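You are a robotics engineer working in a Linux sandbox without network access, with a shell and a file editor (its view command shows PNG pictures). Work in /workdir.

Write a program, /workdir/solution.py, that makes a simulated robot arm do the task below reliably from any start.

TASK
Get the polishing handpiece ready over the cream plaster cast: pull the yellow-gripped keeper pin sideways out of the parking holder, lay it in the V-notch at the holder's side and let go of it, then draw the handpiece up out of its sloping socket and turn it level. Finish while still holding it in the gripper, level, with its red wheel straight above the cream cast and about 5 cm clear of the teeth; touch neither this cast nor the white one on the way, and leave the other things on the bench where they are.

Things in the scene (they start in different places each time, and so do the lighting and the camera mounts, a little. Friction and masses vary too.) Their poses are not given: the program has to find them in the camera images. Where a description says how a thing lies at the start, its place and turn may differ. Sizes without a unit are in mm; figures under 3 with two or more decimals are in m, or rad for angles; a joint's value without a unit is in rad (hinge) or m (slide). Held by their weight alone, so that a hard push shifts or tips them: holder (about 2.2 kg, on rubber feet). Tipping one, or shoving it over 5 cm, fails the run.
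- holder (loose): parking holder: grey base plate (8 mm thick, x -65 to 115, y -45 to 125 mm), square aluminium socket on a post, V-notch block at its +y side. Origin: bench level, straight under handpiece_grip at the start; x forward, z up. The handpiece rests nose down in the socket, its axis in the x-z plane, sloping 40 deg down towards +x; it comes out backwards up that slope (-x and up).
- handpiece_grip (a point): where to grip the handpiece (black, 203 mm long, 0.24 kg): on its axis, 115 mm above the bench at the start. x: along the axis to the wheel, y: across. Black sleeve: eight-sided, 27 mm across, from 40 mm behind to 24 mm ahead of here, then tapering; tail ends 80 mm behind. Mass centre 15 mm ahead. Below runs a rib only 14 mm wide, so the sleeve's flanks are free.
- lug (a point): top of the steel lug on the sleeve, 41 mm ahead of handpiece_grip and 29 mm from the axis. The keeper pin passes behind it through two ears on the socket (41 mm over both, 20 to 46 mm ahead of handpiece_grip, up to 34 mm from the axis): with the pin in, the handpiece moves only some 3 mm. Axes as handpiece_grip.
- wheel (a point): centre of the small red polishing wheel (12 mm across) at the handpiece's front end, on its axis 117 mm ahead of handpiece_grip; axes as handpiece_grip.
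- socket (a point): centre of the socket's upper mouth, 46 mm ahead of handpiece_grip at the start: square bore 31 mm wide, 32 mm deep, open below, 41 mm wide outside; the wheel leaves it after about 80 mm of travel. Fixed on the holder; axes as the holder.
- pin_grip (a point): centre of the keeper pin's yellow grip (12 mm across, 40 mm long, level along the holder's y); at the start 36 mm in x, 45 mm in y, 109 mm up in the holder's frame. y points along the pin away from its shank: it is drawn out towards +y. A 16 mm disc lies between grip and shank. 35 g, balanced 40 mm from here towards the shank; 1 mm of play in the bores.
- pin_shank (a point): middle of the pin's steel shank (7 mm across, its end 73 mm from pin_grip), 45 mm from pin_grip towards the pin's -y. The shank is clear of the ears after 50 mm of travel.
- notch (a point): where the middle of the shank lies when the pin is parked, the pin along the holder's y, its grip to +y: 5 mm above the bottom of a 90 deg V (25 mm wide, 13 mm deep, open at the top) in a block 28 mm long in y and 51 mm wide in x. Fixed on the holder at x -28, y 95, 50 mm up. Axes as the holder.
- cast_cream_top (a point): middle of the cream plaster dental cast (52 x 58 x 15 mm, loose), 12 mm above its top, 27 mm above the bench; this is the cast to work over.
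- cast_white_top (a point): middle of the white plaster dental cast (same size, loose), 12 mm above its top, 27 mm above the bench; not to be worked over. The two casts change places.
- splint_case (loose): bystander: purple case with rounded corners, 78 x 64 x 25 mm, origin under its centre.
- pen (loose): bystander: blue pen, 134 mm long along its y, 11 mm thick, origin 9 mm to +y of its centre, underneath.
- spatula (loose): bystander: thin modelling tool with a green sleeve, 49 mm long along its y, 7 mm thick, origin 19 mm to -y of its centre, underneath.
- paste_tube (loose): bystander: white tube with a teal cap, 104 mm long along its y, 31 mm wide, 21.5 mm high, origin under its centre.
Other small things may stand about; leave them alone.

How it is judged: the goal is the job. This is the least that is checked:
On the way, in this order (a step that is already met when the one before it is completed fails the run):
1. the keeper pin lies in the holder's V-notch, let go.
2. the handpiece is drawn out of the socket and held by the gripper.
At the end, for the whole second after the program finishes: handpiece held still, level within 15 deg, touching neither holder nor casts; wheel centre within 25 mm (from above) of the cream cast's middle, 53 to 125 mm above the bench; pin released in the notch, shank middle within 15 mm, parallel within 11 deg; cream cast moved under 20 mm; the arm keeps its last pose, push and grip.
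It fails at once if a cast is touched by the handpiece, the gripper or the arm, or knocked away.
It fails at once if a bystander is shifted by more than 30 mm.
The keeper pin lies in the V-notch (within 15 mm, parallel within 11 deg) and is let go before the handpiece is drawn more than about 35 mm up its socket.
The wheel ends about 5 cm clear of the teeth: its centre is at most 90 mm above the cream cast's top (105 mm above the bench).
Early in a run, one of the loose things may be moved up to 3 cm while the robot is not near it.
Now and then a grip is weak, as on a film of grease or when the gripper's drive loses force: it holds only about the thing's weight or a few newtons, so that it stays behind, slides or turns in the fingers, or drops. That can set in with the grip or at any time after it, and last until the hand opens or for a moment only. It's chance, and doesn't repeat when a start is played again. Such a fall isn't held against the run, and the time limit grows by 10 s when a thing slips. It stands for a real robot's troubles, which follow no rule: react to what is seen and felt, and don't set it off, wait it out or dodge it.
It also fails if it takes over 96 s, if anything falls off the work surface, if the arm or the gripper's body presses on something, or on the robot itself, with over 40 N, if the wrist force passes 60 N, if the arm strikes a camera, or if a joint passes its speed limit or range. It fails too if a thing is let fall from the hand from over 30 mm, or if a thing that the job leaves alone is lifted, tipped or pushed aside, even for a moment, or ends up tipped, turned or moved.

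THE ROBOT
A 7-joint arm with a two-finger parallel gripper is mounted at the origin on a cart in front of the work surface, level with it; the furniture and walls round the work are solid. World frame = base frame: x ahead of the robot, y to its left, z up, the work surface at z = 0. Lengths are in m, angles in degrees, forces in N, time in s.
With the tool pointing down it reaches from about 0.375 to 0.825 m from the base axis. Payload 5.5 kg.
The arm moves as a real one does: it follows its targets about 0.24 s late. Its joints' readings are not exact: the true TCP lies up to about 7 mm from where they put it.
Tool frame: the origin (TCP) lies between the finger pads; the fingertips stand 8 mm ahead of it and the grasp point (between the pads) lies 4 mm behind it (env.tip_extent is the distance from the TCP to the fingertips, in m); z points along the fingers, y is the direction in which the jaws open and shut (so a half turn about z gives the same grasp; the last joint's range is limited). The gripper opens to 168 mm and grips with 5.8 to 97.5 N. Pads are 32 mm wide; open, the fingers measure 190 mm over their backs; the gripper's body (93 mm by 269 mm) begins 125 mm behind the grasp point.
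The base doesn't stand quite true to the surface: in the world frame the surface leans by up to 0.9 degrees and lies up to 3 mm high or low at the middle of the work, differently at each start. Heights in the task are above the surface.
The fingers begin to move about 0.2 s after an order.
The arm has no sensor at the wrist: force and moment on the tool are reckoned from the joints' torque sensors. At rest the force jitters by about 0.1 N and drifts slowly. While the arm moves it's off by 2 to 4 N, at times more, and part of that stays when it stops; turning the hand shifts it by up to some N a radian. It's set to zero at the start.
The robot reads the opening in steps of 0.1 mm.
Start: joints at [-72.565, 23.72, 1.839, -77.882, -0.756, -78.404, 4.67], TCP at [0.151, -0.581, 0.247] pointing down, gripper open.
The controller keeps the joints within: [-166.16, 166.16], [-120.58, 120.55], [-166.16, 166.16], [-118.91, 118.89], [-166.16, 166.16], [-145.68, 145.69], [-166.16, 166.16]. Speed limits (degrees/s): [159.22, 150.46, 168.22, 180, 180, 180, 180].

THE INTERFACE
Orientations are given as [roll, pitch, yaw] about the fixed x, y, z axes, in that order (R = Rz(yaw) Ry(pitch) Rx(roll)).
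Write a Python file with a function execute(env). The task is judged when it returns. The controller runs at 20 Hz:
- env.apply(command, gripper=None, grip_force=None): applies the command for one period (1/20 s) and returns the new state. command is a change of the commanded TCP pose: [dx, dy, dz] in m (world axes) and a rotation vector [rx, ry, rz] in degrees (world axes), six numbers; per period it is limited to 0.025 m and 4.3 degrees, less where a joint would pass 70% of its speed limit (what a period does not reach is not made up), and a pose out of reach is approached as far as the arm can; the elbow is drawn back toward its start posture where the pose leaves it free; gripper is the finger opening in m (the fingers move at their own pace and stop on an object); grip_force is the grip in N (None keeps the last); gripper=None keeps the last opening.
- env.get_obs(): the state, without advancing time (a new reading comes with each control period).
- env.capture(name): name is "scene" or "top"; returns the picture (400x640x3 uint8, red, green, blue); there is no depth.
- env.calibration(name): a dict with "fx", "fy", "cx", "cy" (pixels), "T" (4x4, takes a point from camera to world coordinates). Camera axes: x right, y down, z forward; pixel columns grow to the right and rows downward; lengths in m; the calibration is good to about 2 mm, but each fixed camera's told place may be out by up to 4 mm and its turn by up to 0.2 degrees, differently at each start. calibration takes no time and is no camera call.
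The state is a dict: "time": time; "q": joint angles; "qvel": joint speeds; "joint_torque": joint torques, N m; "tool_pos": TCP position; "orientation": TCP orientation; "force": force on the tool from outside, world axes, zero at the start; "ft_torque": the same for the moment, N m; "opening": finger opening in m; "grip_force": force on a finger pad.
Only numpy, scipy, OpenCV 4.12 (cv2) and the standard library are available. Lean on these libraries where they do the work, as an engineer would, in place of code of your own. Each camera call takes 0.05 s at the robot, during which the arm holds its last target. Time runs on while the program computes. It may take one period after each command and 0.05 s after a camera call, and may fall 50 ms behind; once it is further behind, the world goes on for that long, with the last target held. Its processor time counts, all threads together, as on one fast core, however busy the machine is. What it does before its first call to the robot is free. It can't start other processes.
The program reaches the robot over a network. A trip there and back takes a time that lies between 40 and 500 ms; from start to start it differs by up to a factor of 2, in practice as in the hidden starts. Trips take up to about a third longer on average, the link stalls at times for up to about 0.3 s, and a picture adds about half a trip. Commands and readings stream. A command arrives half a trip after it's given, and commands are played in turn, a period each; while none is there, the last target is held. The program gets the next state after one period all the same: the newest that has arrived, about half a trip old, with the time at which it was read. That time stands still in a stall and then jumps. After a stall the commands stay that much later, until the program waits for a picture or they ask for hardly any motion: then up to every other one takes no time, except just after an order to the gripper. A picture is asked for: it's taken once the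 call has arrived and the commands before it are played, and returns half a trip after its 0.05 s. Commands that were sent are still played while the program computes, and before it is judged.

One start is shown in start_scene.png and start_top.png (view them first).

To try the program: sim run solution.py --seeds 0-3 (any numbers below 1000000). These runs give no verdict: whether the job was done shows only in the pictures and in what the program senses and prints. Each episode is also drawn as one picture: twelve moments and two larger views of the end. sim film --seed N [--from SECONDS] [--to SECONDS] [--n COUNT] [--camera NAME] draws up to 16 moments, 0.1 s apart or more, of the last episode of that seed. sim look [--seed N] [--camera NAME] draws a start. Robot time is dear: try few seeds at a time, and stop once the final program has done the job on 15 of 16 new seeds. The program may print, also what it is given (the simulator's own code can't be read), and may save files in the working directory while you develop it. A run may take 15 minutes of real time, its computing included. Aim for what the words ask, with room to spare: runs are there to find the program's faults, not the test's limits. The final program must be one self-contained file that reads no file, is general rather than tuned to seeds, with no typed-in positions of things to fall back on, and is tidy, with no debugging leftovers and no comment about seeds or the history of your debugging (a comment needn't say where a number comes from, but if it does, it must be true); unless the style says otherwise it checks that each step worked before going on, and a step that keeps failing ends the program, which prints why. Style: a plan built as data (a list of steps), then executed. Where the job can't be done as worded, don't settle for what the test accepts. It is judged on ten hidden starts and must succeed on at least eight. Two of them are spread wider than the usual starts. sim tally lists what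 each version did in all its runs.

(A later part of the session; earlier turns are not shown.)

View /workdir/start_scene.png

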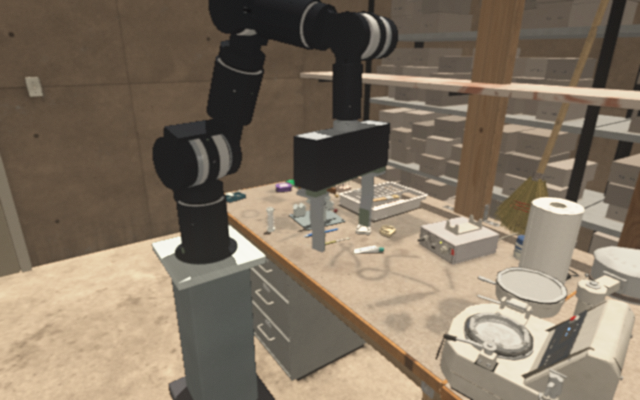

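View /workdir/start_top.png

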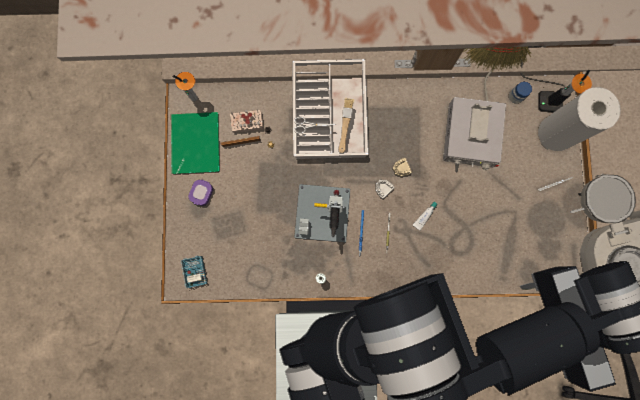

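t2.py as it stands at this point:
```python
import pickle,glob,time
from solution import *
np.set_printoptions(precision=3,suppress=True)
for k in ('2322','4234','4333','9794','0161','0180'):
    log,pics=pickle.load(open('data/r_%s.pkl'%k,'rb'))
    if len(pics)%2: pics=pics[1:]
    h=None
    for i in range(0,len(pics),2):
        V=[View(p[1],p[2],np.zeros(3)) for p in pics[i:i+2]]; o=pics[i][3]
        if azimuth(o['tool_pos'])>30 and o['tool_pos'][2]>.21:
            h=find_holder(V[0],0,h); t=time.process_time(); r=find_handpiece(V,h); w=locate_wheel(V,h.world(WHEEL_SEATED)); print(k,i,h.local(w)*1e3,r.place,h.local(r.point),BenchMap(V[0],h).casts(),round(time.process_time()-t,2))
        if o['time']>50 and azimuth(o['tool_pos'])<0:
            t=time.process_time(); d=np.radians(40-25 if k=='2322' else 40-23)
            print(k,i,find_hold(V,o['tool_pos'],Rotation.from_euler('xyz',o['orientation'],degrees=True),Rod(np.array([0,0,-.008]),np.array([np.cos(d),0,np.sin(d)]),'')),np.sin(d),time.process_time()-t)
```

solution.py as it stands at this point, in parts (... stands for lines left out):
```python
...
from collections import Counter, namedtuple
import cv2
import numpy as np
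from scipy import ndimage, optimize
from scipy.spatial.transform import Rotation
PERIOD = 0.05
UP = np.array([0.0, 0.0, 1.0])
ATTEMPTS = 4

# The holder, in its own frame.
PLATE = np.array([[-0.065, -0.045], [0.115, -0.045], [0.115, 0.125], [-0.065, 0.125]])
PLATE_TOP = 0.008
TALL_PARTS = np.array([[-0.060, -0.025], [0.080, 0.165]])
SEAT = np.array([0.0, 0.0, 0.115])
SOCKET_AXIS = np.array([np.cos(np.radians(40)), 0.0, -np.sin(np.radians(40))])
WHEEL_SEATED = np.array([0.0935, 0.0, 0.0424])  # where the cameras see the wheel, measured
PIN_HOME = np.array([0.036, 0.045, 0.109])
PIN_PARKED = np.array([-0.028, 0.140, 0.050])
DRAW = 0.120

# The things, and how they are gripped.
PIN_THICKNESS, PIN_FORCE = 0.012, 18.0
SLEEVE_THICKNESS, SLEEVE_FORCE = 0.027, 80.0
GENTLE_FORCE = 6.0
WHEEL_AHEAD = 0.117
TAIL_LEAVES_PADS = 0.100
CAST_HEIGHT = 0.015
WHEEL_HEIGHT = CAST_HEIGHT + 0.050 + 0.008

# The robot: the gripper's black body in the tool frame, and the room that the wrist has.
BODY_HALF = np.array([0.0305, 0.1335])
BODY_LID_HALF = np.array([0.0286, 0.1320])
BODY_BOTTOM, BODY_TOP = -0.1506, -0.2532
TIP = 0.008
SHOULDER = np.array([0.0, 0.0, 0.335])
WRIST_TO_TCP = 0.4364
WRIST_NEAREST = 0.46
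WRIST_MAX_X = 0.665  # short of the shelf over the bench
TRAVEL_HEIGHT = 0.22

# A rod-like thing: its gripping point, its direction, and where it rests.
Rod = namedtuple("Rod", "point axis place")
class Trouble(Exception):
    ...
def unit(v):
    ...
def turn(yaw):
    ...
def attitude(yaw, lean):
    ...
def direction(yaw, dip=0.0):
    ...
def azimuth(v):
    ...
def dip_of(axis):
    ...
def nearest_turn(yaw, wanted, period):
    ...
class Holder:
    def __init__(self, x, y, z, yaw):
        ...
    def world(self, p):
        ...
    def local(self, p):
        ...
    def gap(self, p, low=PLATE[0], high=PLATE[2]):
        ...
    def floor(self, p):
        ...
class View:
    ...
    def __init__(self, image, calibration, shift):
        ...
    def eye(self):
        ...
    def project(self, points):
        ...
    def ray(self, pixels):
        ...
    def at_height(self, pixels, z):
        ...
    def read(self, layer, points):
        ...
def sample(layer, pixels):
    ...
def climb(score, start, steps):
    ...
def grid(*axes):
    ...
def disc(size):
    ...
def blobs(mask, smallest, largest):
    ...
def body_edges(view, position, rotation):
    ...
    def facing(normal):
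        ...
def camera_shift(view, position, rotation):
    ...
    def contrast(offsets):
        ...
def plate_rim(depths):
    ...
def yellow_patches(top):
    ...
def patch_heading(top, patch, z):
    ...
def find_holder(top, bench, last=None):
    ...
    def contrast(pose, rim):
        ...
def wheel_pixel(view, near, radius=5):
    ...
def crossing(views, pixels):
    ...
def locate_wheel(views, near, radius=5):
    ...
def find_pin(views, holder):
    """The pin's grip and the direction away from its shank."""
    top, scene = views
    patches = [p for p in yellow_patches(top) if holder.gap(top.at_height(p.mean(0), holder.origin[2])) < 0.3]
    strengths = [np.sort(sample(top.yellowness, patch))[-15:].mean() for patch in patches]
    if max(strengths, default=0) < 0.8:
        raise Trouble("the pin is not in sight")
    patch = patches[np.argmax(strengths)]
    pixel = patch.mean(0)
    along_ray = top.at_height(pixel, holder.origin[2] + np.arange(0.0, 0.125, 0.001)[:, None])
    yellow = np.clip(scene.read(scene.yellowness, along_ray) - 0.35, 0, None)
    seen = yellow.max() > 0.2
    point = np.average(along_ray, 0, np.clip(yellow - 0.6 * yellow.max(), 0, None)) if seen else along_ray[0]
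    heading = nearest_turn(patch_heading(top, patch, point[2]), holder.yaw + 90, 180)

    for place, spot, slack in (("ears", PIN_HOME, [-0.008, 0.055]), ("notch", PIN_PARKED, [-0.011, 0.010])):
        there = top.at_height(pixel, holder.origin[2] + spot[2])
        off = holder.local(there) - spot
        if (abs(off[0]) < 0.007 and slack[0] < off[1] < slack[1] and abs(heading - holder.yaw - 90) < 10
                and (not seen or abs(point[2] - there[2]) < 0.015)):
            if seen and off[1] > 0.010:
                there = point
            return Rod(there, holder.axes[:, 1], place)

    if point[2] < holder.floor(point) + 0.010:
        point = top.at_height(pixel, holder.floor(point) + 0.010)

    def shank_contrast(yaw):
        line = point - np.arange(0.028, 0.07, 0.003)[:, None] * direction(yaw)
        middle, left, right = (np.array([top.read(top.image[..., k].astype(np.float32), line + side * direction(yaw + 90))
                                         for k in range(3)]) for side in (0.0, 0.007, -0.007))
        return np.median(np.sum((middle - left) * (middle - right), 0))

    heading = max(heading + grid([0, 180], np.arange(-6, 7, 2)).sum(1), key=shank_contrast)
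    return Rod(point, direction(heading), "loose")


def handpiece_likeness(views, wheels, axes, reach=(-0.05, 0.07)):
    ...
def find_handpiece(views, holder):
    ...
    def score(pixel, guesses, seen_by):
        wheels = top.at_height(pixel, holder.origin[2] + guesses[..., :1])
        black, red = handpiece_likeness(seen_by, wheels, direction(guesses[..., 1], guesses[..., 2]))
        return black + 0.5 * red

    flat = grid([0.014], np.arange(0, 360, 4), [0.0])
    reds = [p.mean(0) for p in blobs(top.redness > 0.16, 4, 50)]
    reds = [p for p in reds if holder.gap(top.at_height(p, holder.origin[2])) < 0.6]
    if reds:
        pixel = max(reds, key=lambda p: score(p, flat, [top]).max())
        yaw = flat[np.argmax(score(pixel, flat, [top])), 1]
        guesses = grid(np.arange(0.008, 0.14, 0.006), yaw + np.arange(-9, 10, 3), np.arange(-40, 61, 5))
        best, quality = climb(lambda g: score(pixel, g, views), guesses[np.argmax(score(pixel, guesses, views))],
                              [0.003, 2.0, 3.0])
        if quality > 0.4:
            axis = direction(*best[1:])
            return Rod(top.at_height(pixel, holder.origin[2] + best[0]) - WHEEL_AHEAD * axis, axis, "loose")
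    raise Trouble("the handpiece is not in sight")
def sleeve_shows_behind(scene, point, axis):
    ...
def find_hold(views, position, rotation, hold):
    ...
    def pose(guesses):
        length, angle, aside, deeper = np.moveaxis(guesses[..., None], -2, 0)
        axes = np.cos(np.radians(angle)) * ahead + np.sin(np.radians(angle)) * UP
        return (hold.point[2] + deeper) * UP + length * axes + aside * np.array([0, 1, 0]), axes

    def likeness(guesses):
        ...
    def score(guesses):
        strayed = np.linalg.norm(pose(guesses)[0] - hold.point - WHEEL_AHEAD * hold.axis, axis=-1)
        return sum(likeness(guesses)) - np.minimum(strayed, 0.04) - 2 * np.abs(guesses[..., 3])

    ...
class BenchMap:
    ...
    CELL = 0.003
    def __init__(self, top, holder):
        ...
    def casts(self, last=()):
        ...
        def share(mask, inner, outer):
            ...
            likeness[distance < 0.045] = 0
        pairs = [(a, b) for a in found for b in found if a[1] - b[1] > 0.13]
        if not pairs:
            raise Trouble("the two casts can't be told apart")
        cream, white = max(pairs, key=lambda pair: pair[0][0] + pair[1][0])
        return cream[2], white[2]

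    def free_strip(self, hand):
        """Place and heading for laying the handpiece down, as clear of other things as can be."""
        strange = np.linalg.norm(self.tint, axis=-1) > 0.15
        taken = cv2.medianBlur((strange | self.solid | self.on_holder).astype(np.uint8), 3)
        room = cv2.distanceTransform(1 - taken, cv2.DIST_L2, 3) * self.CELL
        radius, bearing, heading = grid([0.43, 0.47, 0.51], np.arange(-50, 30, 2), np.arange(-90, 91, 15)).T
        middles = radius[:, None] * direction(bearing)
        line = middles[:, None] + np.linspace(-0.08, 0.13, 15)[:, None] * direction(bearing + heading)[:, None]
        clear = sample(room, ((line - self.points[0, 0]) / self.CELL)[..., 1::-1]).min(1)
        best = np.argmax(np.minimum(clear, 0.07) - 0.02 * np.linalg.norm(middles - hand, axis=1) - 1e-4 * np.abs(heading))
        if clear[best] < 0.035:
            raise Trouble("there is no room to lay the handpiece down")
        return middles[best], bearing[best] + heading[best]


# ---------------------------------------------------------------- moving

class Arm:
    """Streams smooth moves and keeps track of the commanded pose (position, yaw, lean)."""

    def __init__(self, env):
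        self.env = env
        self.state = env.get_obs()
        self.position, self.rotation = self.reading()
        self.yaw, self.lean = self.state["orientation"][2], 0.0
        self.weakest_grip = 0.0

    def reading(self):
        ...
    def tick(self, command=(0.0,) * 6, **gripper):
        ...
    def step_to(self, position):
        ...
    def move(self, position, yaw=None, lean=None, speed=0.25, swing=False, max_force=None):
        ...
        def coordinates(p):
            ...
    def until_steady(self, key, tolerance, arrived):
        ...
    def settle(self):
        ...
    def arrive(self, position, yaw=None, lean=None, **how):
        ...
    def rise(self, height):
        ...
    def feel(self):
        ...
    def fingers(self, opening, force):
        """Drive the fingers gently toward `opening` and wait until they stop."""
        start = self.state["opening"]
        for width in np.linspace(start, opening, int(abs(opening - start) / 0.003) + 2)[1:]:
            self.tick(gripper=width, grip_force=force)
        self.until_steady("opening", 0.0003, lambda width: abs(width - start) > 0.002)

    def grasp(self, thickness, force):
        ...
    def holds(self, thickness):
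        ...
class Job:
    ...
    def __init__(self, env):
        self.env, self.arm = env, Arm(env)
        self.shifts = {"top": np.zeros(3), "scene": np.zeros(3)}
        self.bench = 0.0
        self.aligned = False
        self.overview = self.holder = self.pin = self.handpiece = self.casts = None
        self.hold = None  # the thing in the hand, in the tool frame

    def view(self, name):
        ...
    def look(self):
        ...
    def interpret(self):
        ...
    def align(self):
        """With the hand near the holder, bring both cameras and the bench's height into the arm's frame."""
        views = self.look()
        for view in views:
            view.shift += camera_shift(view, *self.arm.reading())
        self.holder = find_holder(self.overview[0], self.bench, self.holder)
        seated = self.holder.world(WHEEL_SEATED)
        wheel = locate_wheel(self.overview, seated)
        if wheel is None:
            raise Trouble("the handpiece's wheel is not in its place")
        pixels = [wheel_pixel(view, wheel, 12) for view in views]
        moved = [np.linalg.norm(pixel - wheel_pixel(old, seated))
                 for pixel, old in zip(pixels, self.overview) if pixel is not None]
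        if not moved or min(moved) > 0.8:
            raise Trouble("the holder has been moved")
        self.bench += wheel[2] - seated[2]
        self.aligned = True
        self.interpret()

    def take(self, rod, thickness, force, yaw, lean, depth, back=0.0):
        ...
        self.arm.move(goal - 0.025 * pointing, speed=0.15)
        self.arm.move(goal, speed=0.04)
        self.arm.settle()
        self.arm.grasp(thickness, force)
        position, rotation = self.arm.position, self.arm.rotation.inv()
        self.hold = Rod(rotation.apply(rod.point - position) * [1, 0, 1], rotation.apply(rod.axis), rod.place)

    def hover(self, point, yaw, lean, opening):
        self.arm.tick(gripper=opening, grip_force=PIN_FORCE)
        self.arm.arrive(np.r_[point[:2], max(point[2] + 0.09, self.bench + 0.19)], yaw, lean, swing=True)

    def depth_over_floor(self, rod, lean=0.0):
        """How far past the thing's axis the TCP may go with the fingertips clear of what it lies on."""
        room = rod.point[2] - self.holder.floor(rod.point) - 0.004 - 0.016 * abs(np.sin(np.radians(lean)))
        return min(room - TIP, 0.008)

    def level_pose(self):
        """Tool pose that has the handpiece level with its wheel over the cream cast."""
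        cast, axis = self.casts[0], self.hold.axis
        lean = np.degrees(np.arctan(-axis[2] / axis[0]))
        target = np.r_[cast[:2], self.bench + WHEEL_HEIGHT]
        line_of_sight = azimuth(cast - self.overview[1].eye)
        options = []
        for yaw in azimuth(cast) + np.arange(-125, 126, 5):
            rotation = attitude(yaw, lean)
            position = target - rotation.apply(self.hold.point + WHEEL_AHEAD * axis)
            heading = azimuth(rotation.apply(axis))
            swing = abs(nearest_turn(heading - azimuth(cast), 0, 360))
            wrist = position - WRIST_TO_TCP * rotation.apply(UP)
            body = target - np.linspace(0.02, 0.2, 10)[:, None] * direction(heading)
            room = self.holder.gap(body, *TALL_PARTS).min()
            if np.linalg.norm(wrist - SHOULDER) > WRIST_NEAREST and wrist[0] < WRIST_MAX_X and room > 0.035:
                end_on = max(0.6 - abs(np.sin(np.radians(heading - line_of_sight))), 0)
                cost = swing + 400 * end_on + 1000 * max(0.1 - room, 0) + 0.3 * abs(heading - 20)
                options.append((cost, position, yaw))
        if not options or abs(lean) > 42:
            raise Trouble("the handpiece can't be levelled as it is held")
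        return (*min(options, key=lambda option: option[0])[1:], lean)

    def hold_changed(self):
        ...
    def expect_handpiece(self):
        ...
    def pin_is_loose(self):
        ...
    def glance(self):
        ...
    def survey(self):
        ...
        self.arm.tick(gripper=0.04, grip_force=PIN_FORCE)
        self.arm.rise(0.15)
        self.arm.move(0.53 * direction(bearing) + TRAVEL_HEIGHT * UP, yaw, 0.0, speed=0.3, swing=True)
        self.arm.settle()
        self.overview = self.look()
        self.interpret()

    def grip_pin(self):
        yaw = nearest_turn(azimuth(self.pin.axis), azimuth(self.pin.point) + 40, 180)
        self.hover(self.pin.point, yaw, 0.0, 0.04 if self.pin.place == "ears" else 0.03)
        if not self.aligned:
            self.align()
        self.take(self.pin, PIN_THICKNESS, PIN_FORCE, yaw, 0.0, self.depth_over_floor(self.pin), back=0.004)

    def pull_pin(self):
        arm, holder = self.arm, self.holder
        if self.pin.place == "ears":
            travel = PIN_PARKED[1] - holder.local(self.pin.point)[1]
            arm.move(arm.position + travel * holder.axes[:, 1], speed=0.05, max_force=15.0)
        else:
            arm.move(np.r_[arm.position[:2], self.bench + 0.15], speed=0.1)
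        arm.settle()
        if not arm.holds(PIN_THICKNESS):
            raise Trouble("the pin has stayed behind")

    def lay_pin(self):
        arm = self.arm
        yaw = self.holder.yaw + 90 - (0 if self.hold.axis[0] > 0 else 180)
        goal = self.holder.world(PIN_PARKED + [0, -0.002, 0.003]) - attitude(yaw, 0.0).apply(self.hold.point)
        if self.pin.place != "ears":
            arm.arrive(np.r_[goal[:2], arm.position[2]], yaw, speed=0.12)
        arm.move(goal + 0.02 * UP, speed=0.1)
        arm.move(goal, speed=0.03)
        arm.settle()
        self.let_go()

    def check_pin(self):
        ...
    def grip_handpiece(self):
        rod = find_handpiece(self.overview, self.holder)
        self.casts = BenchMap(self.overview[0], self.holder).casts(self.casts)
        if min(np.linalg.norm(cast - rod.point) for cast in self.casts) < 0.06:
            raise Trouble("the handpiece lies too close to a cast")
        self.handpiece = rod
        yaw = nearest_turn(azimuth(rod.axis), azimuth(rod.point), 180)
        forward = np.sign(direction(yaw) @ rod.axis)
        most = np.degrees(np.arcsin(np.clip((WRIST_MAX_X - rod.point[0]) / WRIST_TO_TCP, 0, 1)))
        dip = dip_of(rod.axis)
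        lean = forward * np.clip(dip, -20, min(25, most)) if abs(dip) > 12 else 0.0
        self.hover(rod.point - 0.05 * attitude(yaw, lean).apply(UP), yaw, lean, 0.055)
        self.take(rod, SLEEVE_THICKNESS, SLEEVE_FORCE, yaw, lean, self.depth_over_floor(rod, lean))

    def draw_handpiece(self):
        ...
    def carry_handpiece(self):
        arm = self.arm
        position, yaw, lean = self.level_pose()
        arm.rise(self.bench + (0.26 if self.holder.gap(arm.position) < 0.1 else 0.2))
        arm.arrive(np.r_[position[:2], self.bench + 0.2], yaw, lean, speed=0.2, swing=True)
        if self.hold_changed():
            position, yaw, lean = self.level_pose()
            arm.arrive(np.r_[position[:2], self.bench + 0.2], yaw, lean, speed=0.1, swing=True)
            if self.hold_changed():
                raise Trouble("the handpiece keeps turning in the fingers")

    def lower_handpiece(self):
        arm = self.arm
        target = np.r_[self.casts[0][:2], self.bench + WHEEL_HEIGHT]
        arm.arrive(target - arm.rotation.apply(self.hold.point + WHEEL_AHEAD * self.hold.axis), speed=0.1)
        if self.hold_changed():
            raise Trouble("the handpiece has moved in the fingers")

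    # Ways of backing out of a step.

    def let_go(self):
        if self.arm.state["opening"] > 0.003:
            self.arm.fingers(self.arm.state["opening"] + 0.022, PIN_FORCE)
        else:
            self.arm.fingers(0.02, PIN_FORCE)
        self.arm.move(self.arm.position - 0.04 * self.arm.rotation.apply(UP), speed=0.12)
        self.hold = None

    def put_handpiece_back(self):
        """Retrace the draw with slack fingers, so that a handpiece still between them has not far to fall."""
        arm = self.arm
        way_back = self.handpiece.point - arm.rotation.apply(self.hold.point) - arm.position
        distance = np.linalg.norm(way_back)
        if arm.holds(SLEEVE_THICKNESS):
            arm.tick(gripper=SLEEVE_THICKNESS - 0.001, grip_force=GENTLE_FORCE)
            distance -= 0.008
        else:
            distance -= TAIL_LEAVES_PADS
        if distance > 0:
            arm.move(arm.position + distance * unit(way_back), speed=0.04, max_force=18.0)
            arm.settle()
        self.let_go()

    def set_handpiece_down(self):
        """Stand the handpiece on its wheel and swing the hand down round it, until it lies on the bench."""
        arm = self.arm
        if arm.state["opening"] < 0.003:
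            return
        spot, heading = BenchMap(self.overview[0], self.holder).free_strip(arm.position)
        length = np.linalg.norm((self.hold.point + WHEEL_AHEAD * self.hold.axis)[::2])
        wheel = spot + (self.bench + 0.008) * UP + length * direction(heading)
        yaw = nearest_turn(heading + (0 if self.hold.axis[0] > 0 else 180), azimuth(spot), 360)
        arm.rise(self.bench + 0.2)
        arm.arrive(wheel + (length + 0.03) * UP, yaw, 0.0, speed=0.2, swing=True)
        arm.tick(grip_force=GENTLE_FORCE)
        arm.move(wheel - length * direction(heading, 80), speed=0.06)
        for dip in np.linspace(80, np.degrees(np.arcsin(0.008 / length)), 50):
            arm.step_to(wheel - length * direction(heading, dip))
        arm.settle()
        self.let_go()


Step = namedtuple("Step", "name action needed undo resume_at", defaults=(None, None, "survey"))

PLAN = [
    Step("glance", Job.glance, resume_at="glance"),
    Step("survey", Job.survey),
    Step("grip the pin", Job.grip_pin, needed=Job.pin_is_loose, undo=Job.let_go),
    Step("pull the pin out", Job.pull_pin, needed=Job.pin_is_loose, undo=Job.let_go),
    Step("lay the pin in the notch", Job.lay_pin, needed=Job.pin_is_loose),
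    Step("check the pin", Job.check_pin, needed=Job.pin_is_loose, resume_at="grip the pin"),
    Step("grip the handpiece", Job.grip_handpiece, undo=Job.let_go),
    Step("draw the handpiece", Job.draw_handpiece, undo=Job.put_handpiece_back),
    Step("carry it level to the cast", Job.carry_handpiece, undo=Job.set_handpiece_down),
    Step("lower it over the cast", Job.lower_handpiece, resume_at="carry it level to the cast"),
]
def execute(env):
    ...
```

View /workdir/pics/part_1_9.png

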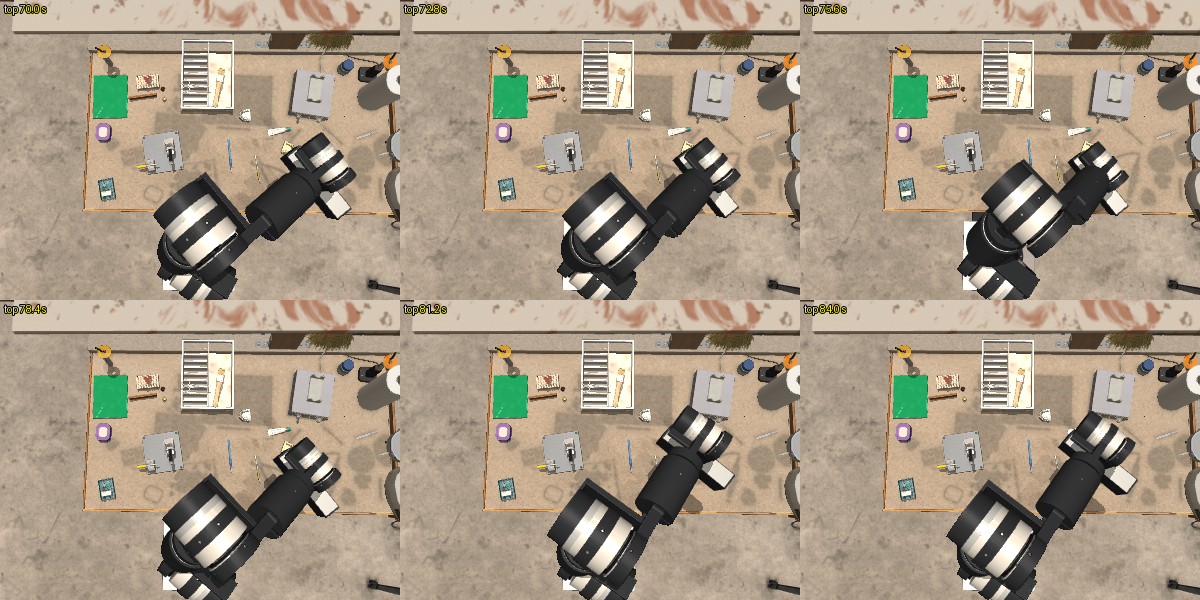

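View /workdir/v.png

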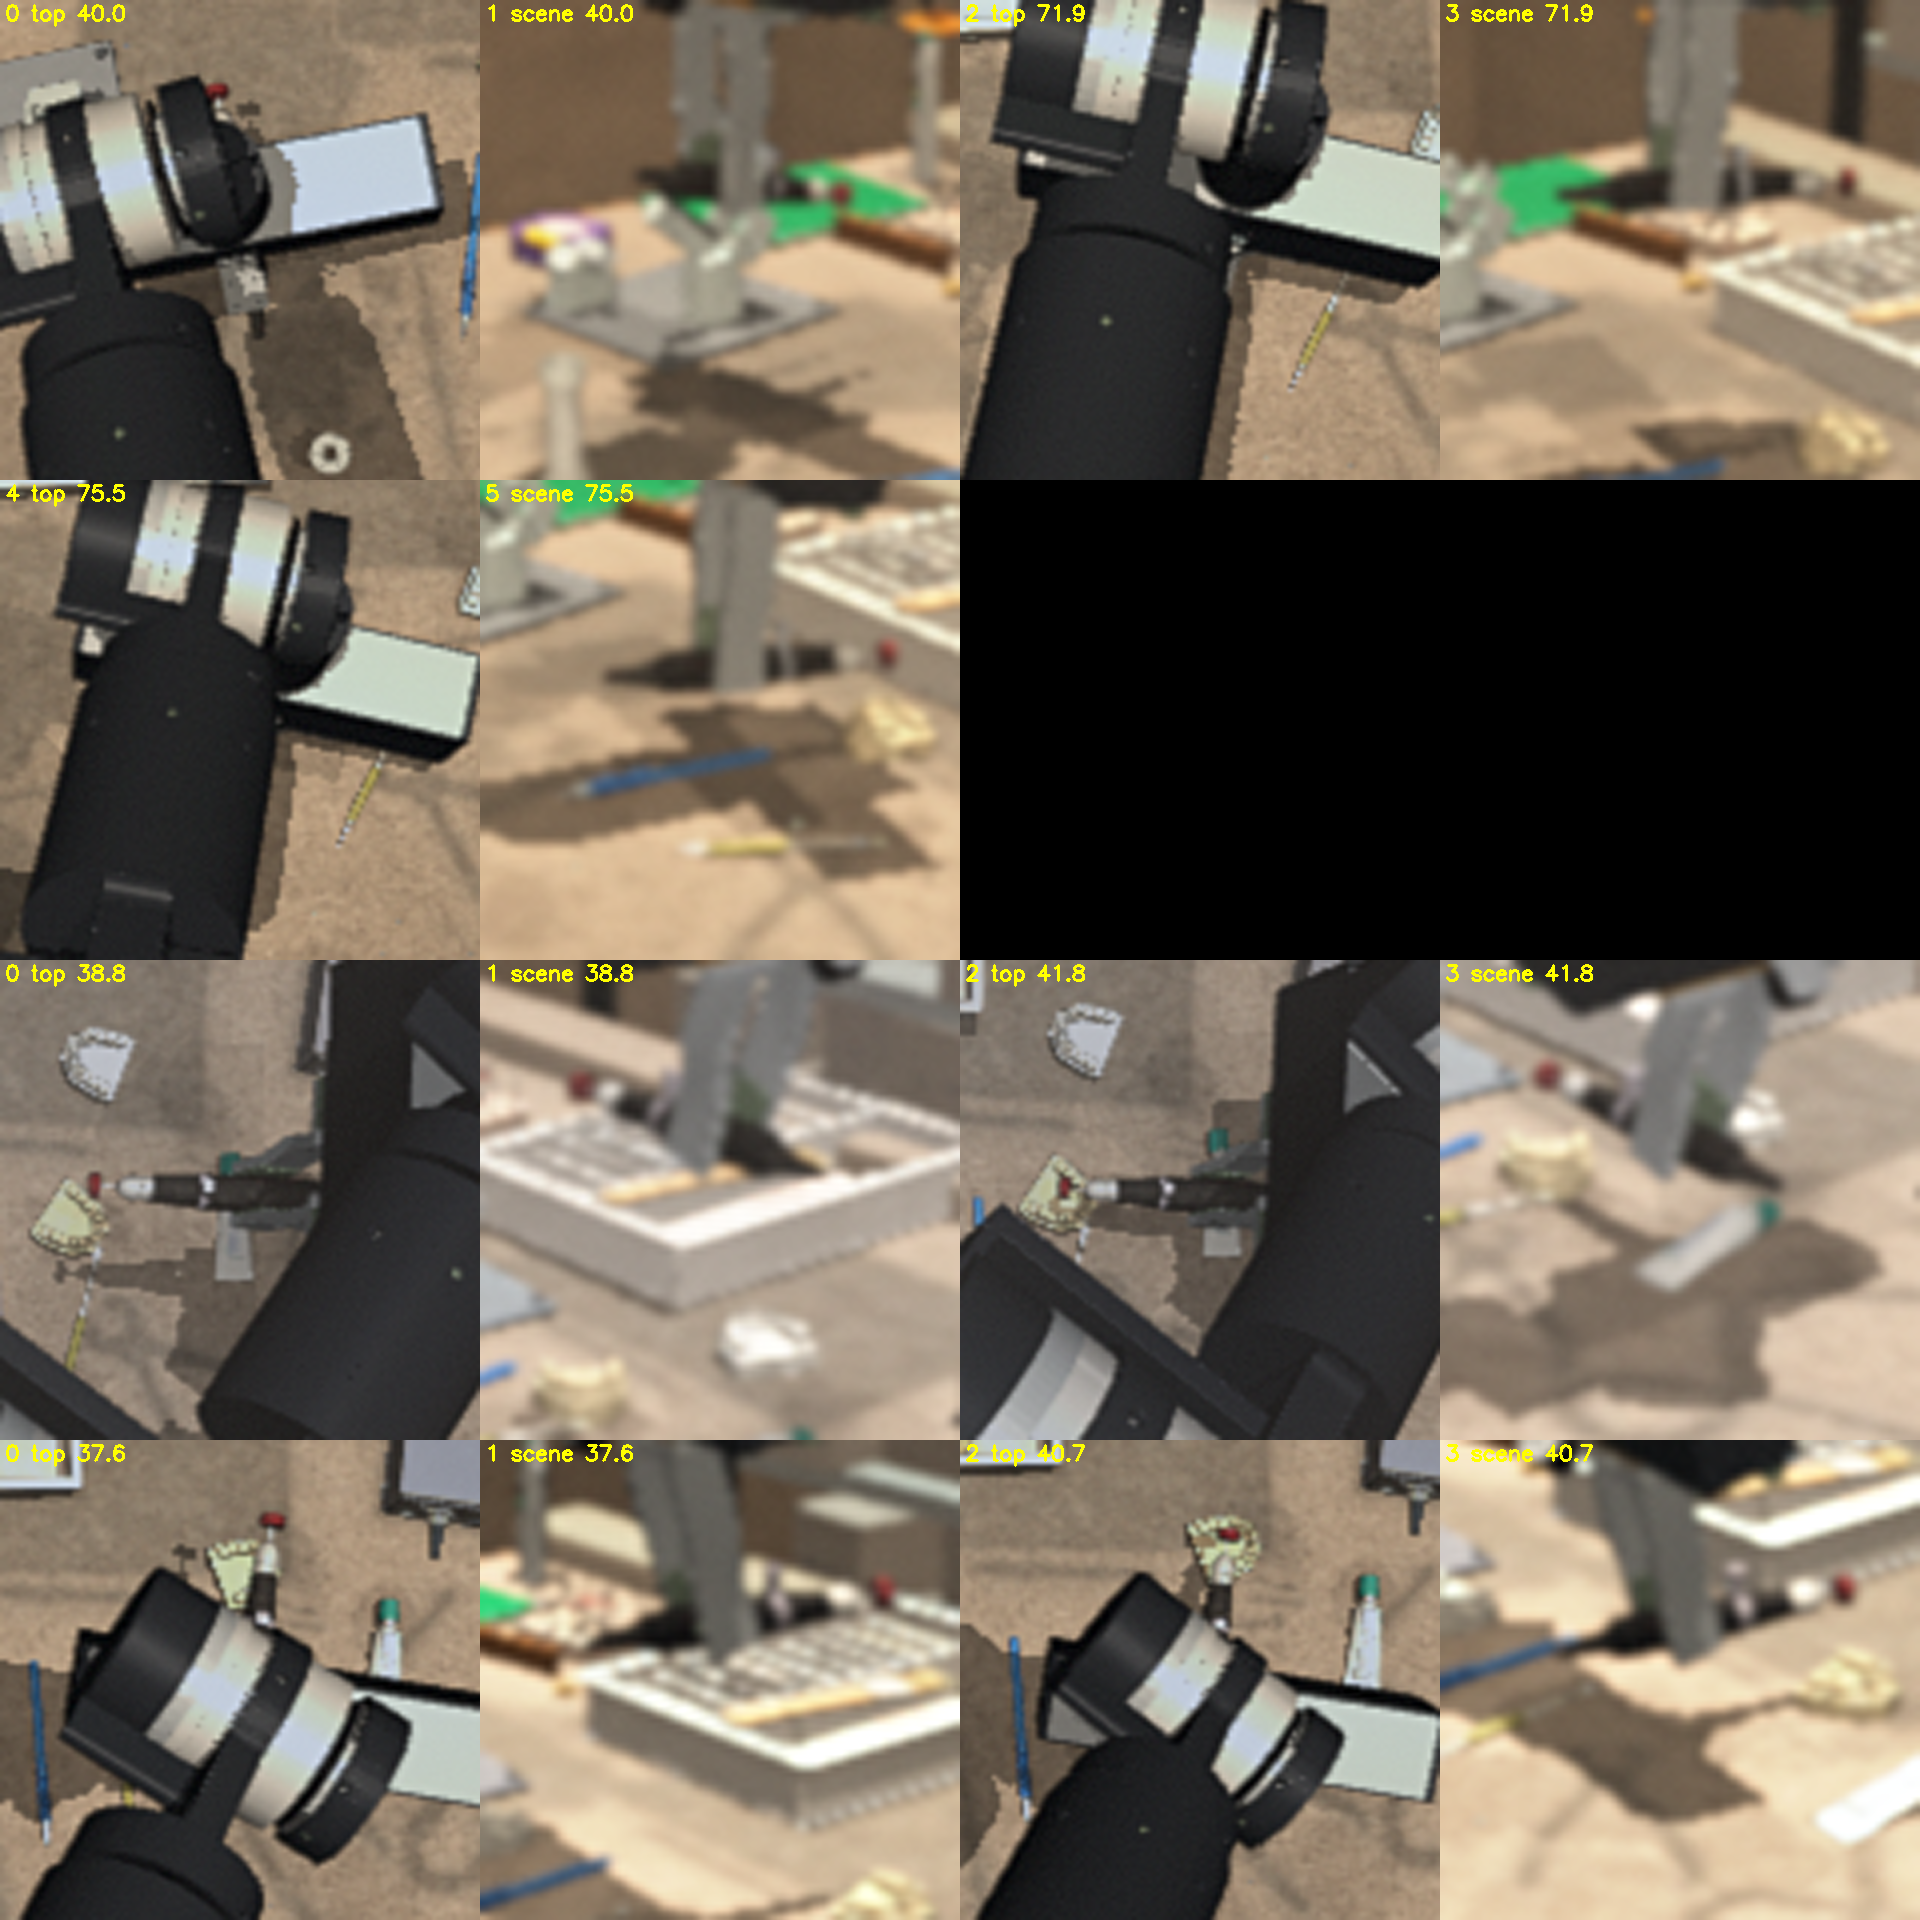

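```bash
cd /workdir; python3 - <<'E'
s=open('solution.py').read()
def rep(a,b):
    global s
    assert s.count(a)==1,(s.count(a),a); s=s.replace(a,b)
def between(a,b,new):
    global s
    s=s[:s.index(a)]+new+s[s.index(b):]
rep("TALL_PARTS = np.array([[-0.060, -0.025], [0.080, 0.165]])\n",
'''TALL_PARTS = np.array([[-0.060, -0.025], [0.080, 0.165]])
SOCKET_PARTS = np.array([[-0.062, -0.021], [0.100, 0.021]])
NOTCH_BLOCK = np.array([[-0.0535, 0.081], [-0.0025, 0.109]])
''')
rep("BODY_BOTTOM, BODY_TOP = -0.1506, -0.2532\n","BODY_BOTTOM, BODY_TOP = -0.1506, -0.2532\nBODY_ENVELOPE = np.array([[-0.063, -0.135, -0.26], [0.047, 0.135, -0.129]])\n")
rep("- 2 * np.abs(guesses[..., 3])","- np.abs(guesses[..., 2:]) @ [10, 2]")
rep("+ aside * np.array([0, 1, 0]), axes","+ np.clip(aside, -0.005, 0.005) * [0, 1, 0], axes")
rep('("notch", PIN_PARKED, [-0.011, 0.010])','("notch", PIN_PARKED, [-0.007, 0.010])')
rep("PIN_PARKED + [0, -0.002, 0.003]","PIN_PARKED + 0.003 * UP")
rep('''            axis = direction(*best[1:])
            return Rod(top.at_height(pixel, holder.origin[2] + best[0]) - WHEEL_AHEAD * axis, axis, "loose")
''','''            height, yaw, dip = best
            wheel = top.at_height(pixel, holder.origin[2] + height)
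            measured = locate_wheel(views, wheel, 2)
            wheel = wheel if measured is None else measured
            if abs(dip) < 7 and wheel[2] < holder.floor(wheel) + 0.022:
                dip, wheel[2] = 0.0, max(wheel[2], holder.origin[2] + 0.010)
            return Rod(wheel - WHEEL_AHEAD * direction(yaw, dip), direction(yaw, dip), "loose")
''')
between("    def free_strip","# ---------------------------------------------------------------- moving",'''    def free_strip(self, holder):
        """Place and heading for laying the handpiece down: clear of other things, and near the holder."""
        strange = np.linalg.norm(self.tint, axis=-1) > 0.15
        taken = cv2.medianBlur((strange | self.solid | self.on_holder).astype(np.uint8), 3)
        room = cv2.distanceTransform(1 - taken, cv2.DIST_L2, 3) * self.CELL
        radius, bearing, heading = grid([0.42, 0.46, 0.50], np.arange(-50, 30, 2), np.arange(-75, 21, 12)).T
        middles = radius[:, None] * direction(bearing)
        line = middles[:, None] + np.linspace(-0.08, 0.13, 15)[:, None] * direction(heading)[:, None]
        clear = sample(room, ((line - self.points[0, 0]) / self.CELL)[..., 1::-1]).min(1)
        clear[holder.gap(middles, *TALL_PARTS) < 0.06] = 0
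        best = np.argmax(np.minimum(clear, 0.05) - 0.03 * holder.gap(middles))
        if clear[best] < 0.03:
            raise Trouble("there is no room to lay the handpiece down")
        return middles[best], heading[best]


''')
rep("        self.aligned = False\n","        self.aligned = self.holder_has_moved = False\n")
between("        pixels = [wheel_pixel(view, wheel, 12)","        self.bench += wheel",'''        pixels = [wheel_pixel(view, wheel, 12) for view in views]
        in_top, in_scene = (np.nan if pixel is None else np.linalg.norm(pixel - wheel_pixel(old, seated))
                            for pixel, old in zip(pixels, self.overview))
        if not self.holder_has_moved and (in_scene > 0.7 or in_top > 4 or (in_scene > 0.4 and in_top > 0.8)):
            self.holder_has_moved = True
            raise Trouble("the holder has been moved")
''')
between("    def hover(","    def level_pose",'''    def hover(self, point, yaw, lean, opening):
        self.arm.tick(gripper=opening, grip_force=PIN_FORCE)
        self.arm.arrive(np.r_[point[:2], max(point[2] + 0.09, self.bench + 0.19)], yaw, lean, swing=True)

    def loose_pin_grasp(self):
        """Yaw of the hand and offset along the grip at which the hand keeps clear of the holder."""
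        pin, holder = self.pin, self.holder
        bearing = azimuth(pin.point)
        fingers = grid([-0.016, 0.0, 0.016], [-0.024, -0.013, 0.013, 0.024], [0.0])
        sleeve = holder.world(SEAT + np.linspace(-0.08, 0.04, 13)[:, None] * SOCKET_AXIS)
        for back, flip in grid([0.004, 0.010, 0.016, 0.022], [0, 180]):
            yaw = nearest_turn(azimuth(pin.axis) + flip, bearing, 360)
            rotation, position = attitude(yaw, 0.0), pin.point + back * pin.axis
            feet = rotation.apply(fingers) + position
            near = rotation.inv().apply(sleeve - position)
            if (abs(yaw - bearing) < 140 and np.linalg.norm(near - np.clip(near, *BODY_ENVELOPE), axis=1).min() > 0.010
                    and min(holder.gap(feet, *part).min() for part in (SOCKET_PARTS, NOTCH_BLOCK)) > 0.002):
                return yaw, back
        raise Trouble("the pin lies where the hand can't get at it")

    def depth_over_floor(self, rod, lean=0.0):
        """How far past the thing's axis the TCP may go with the fingertips clear of what it lies on."""
        room = rod.point[2] - self.holder.floor(rod.point) - 0.016 * abs(np.sin(np.radians(lean)))
        return 0.008 if room > 0.03 else np.clip(room - 0.006, 0.004, 0.006) - TIP

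''')
between("    def grip_pin","    def pull_pin",'''    def grip_pin(self):
        if self.pin.place == "ears":
            yaw, back, opening = self.holder.yaw + 90, 0.004, 0.04
        else:
            (yaw, back), opening = self.loose_pin_grasp(), 0.026
        self.hover(self.pin.point, yaw, 0.0, opening)
        if not self.aligned:
            self.align()
        self.take(self.pin, PIN_THICKNESS, PIN_FORCE, yaw, 0.0, self.depth_over_floor(self.pin), back)

''')
rep('''        self.handpiece = rod
        yaw =''','''        yaw =''')
rep('''        self.hover(rod.point - 0.05 * attitude(yaw, lean).apply(UP), yaw, lean, 0.055)
''','''        self.hover(rod.point + 0.06 * np.sin(np.radians(lean)) * direction(yaw), yaw, lean, 0.055)
        if rod.place == "loose":
            scene = self.view("scene")
            scene.shift += camera_shift(scene, *self.arm.reading())
            rod = find_handpiece(self.overview, self.holder)
        self.handpiece = rod
''')
rep('''        position, yaw, lean = self.level_pose()
        arm.rise(self.bench + (0.26 if self.holder.gap(arm.position) < 0.1 else 0.2))
''','''        arm.rise(self.bench + (0.26 if self.holder.gap(arm.position) < 0.1 else 0.2))
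        self.expect_handpiece()
        position, yaw, lean = self.level_pose()
''')
rep('''                raise Trouble("the handpiece keeps turning in the fingers")
''','''                raise Trouble("the handpiece keeps turning in the fingers")
        if arm.state["grip_force"] < SLEEVE_FORCE / 2:
            raise Trouble("the grip is weak")
''')
between("    def let_go","    def put_handpiece_back",'''    def let_go(self):
        arm = self.arm
        if arm.closed:
            arm.fingers(arm.state["opening"] + 0.016, PIN_FORCE)
        arm.move(arm.position - 0.04 * arm.rotation.apply(UP), speed=0.12)

''')
rep('''        self.weakest_grip = 0.0
''','''        self.closed, self.weakest_grip = False, 0.0
''')
rep('''        start = self.state["opening"]
''','''        start = self.state["opening"]
        self.closed = opening < start
''')
between("    def set_handpiece_down","Step = namedtuple",'''    def set_handpiece_down(self):
        """Stand the handpiece on its wheel and swing the slack hand down round it, until it lies on the bench."""
        arm = self.arm
        if arm.state["opening"] < 0.003:
            return
        spot, heading = BenchMap(self.overview[0], self.holder).free_strip(self.holder)
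        yaw = nearest_turn(heading + (0 if self.hold.axis[0] > 0 else 180), azimuth(spot), 360)
        arm.arrive(spot + (self.bench + 0.22) * UP, yaw, 0.0, speed=0.2, swing=True)
        try:
            self.hold_changed()
            reach = self.hold.point + WHEEL_AHEAD * self.hold.axis
            length, dip = np.hypot(*reach[::2]), np.degrees(np.arctan2(reach[2], abs(reach[0])))
        except Trouble:
            if arm.state["opening"] < 0.003:
                return
            length, dip = 0.17, 90.0
        wheel = spot + (self.bench + 0.008) * UP + WHEEL_AHEAD * direction(heading)
        dips = np.linspace(np.clip(dip, 6, 80), 6, max(int(dip * 0.6), 1))
        arm.move(wheel - length * direction(heading, dips[0]) + 0.015 * UP, speed=0.1)
        arm.tick(grip_force=GENTLE_FORCE)
        arm.move(wheel - length * direction(heading, dips[0]), speed=0.02)
        for dip in dips:
            arm.step_to(wheel - length * direction(heading, dip))
        arm.settle()
        self.let_go()


''')
open('solution.py','w').write(s)
E
cat > inj.py <<'E'
import sys
_MODE=None
def _mode(job):
    global _MODE
    k='%04d'%(int(abs(job.env.calibration('top')['T'][0,3])*1e6)%10000)
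    return MODES.get(k,MODES['*'])
def _once(job,name):
    if name in _mode(job) and not hasattr(job,'_'+name): setattr(job,'_'+name,1); print('   INJECT',name); return True
def _hook(i,pre):
    f=PLAN[i].action
    def g(job):
        if not pre(job): f(job)
    PLAN[i]=PLAN[i]._replace(action=g)
def _pull(job):
    a=job.arm;h=job.holder
    if _once(job,'half'):
        a.move(a.position+.02*h.axes[:,1],speed=.04); a.settle(); a.fingers(.02,10); a.move(a.position+.07*h.axes[:,1]); a.fingers(0,18); raise Trouble('test')
def _lay(job):
    a=job.arm;h=job.holder
    for name,xy,yaw in (('plate',[.05,.12],20),('bench',[.02,.22],-75),('shifted',None,0)):
      if _once(job,name):
        if xy is None: g=h.world(PIN_PARKED+[0,-.014,.012])-a.rotation.apply(job.hold.point)
        else: g=h.world(xy+[.022 if name=='plate' else .016])
        a.move(np.r_[g[:2],a.position[2]],a.yaw+yaw); a.move(g,speed=.06); a.settle(); job.let_go(); return True
def _draw(job):
    a=job.arm
    if _once(job,'weakdraw'):
        a.move(a.position-.12*job.handpiece.axis,speed=.055); a.settle(); raise Trouble('test')
    if _once(job,'taper'):
        a.fingers(.035,10); a.move(a.position-.062*job.handpiece.axis,speed=.055); a.settle(); a.fingers(0,80); a.move(a.position-.058*job.handpiece.axis,speed=.055); a.settle(); print(a.state['opening']); job.expect_handpiece(); raise Trouble('test')
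def _carry(job):
    a=job.arm
    for name,ang in (('droop20',20),('droop55',55)):
      if _once(job,name):
        # pivot the hand about the sleeve while the wheel presses... done by a regrip in the socket
        pass
_take=Job.take
def _t(job,rod,th,f,yaw,lean,depth,back=0.):
    if th>.02:
      for name,l in (('droop20',lean-20),('droop45',lean-45)):
        if _once(job,name):
            job.arm.arrive(rod.point+[0,0,.09],yaw,l) 
            _take(job,rod,th,f,yaw,l,.003,-.012)
            r=attitude(yaw,lean).inv(); job._true=job.hold; job._fake=Rod(np.array([0,0,-.008]),r.apply(rod.axis),'socket'); return
    _take(job,rod,th,f,yaw,lean,depth,back)
Job.take=_t
def _carry(job):
    if hasattr(job,'_fake'): job.hold=job._fake; del job._fake
_hook(3,_pull);_hook(4,_lay);_hook(7,_draw);_hook(8,_carry)
E
python3 - <<'E'
import pickle,glob
for f in sorted(glob.glob('/workdir/data/g_*')):
    d,o=pickle.load(open(f,'rb')); print('%04d'%(int(abs(d['top'][1]['T'][0,3])*1e6)%10000),end=' ')
E
python3 t2.py | tail -3; python3 -m pyflakes solution.py 2>/dev/null
```

```text
4234 2322 4333 9794 0161 0180 5967 4640 7162 2589 8981 2326 9154 7640 0161 4 [92.945 -0.516 41.665] socket [0.    0.    0.115] (array([ 0.546, -0.062,  0.015]), array([ 0.562, -0.164,  0.015])) 0.1
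0180 0 [92.931 -0.26  39.015] socket [0.    0.    0.115] (array([ 0.587, -0.279,  0.015]), array([ 0.481, -0.027,  0.015])) 0.1
0180 4 [93.261 -0.084 39.151] socket [0.    0.    0.115] (array([ 0.587, -0.279,  0.015]), array([ 0.481, -0.027,  0.015])) 0.11
```

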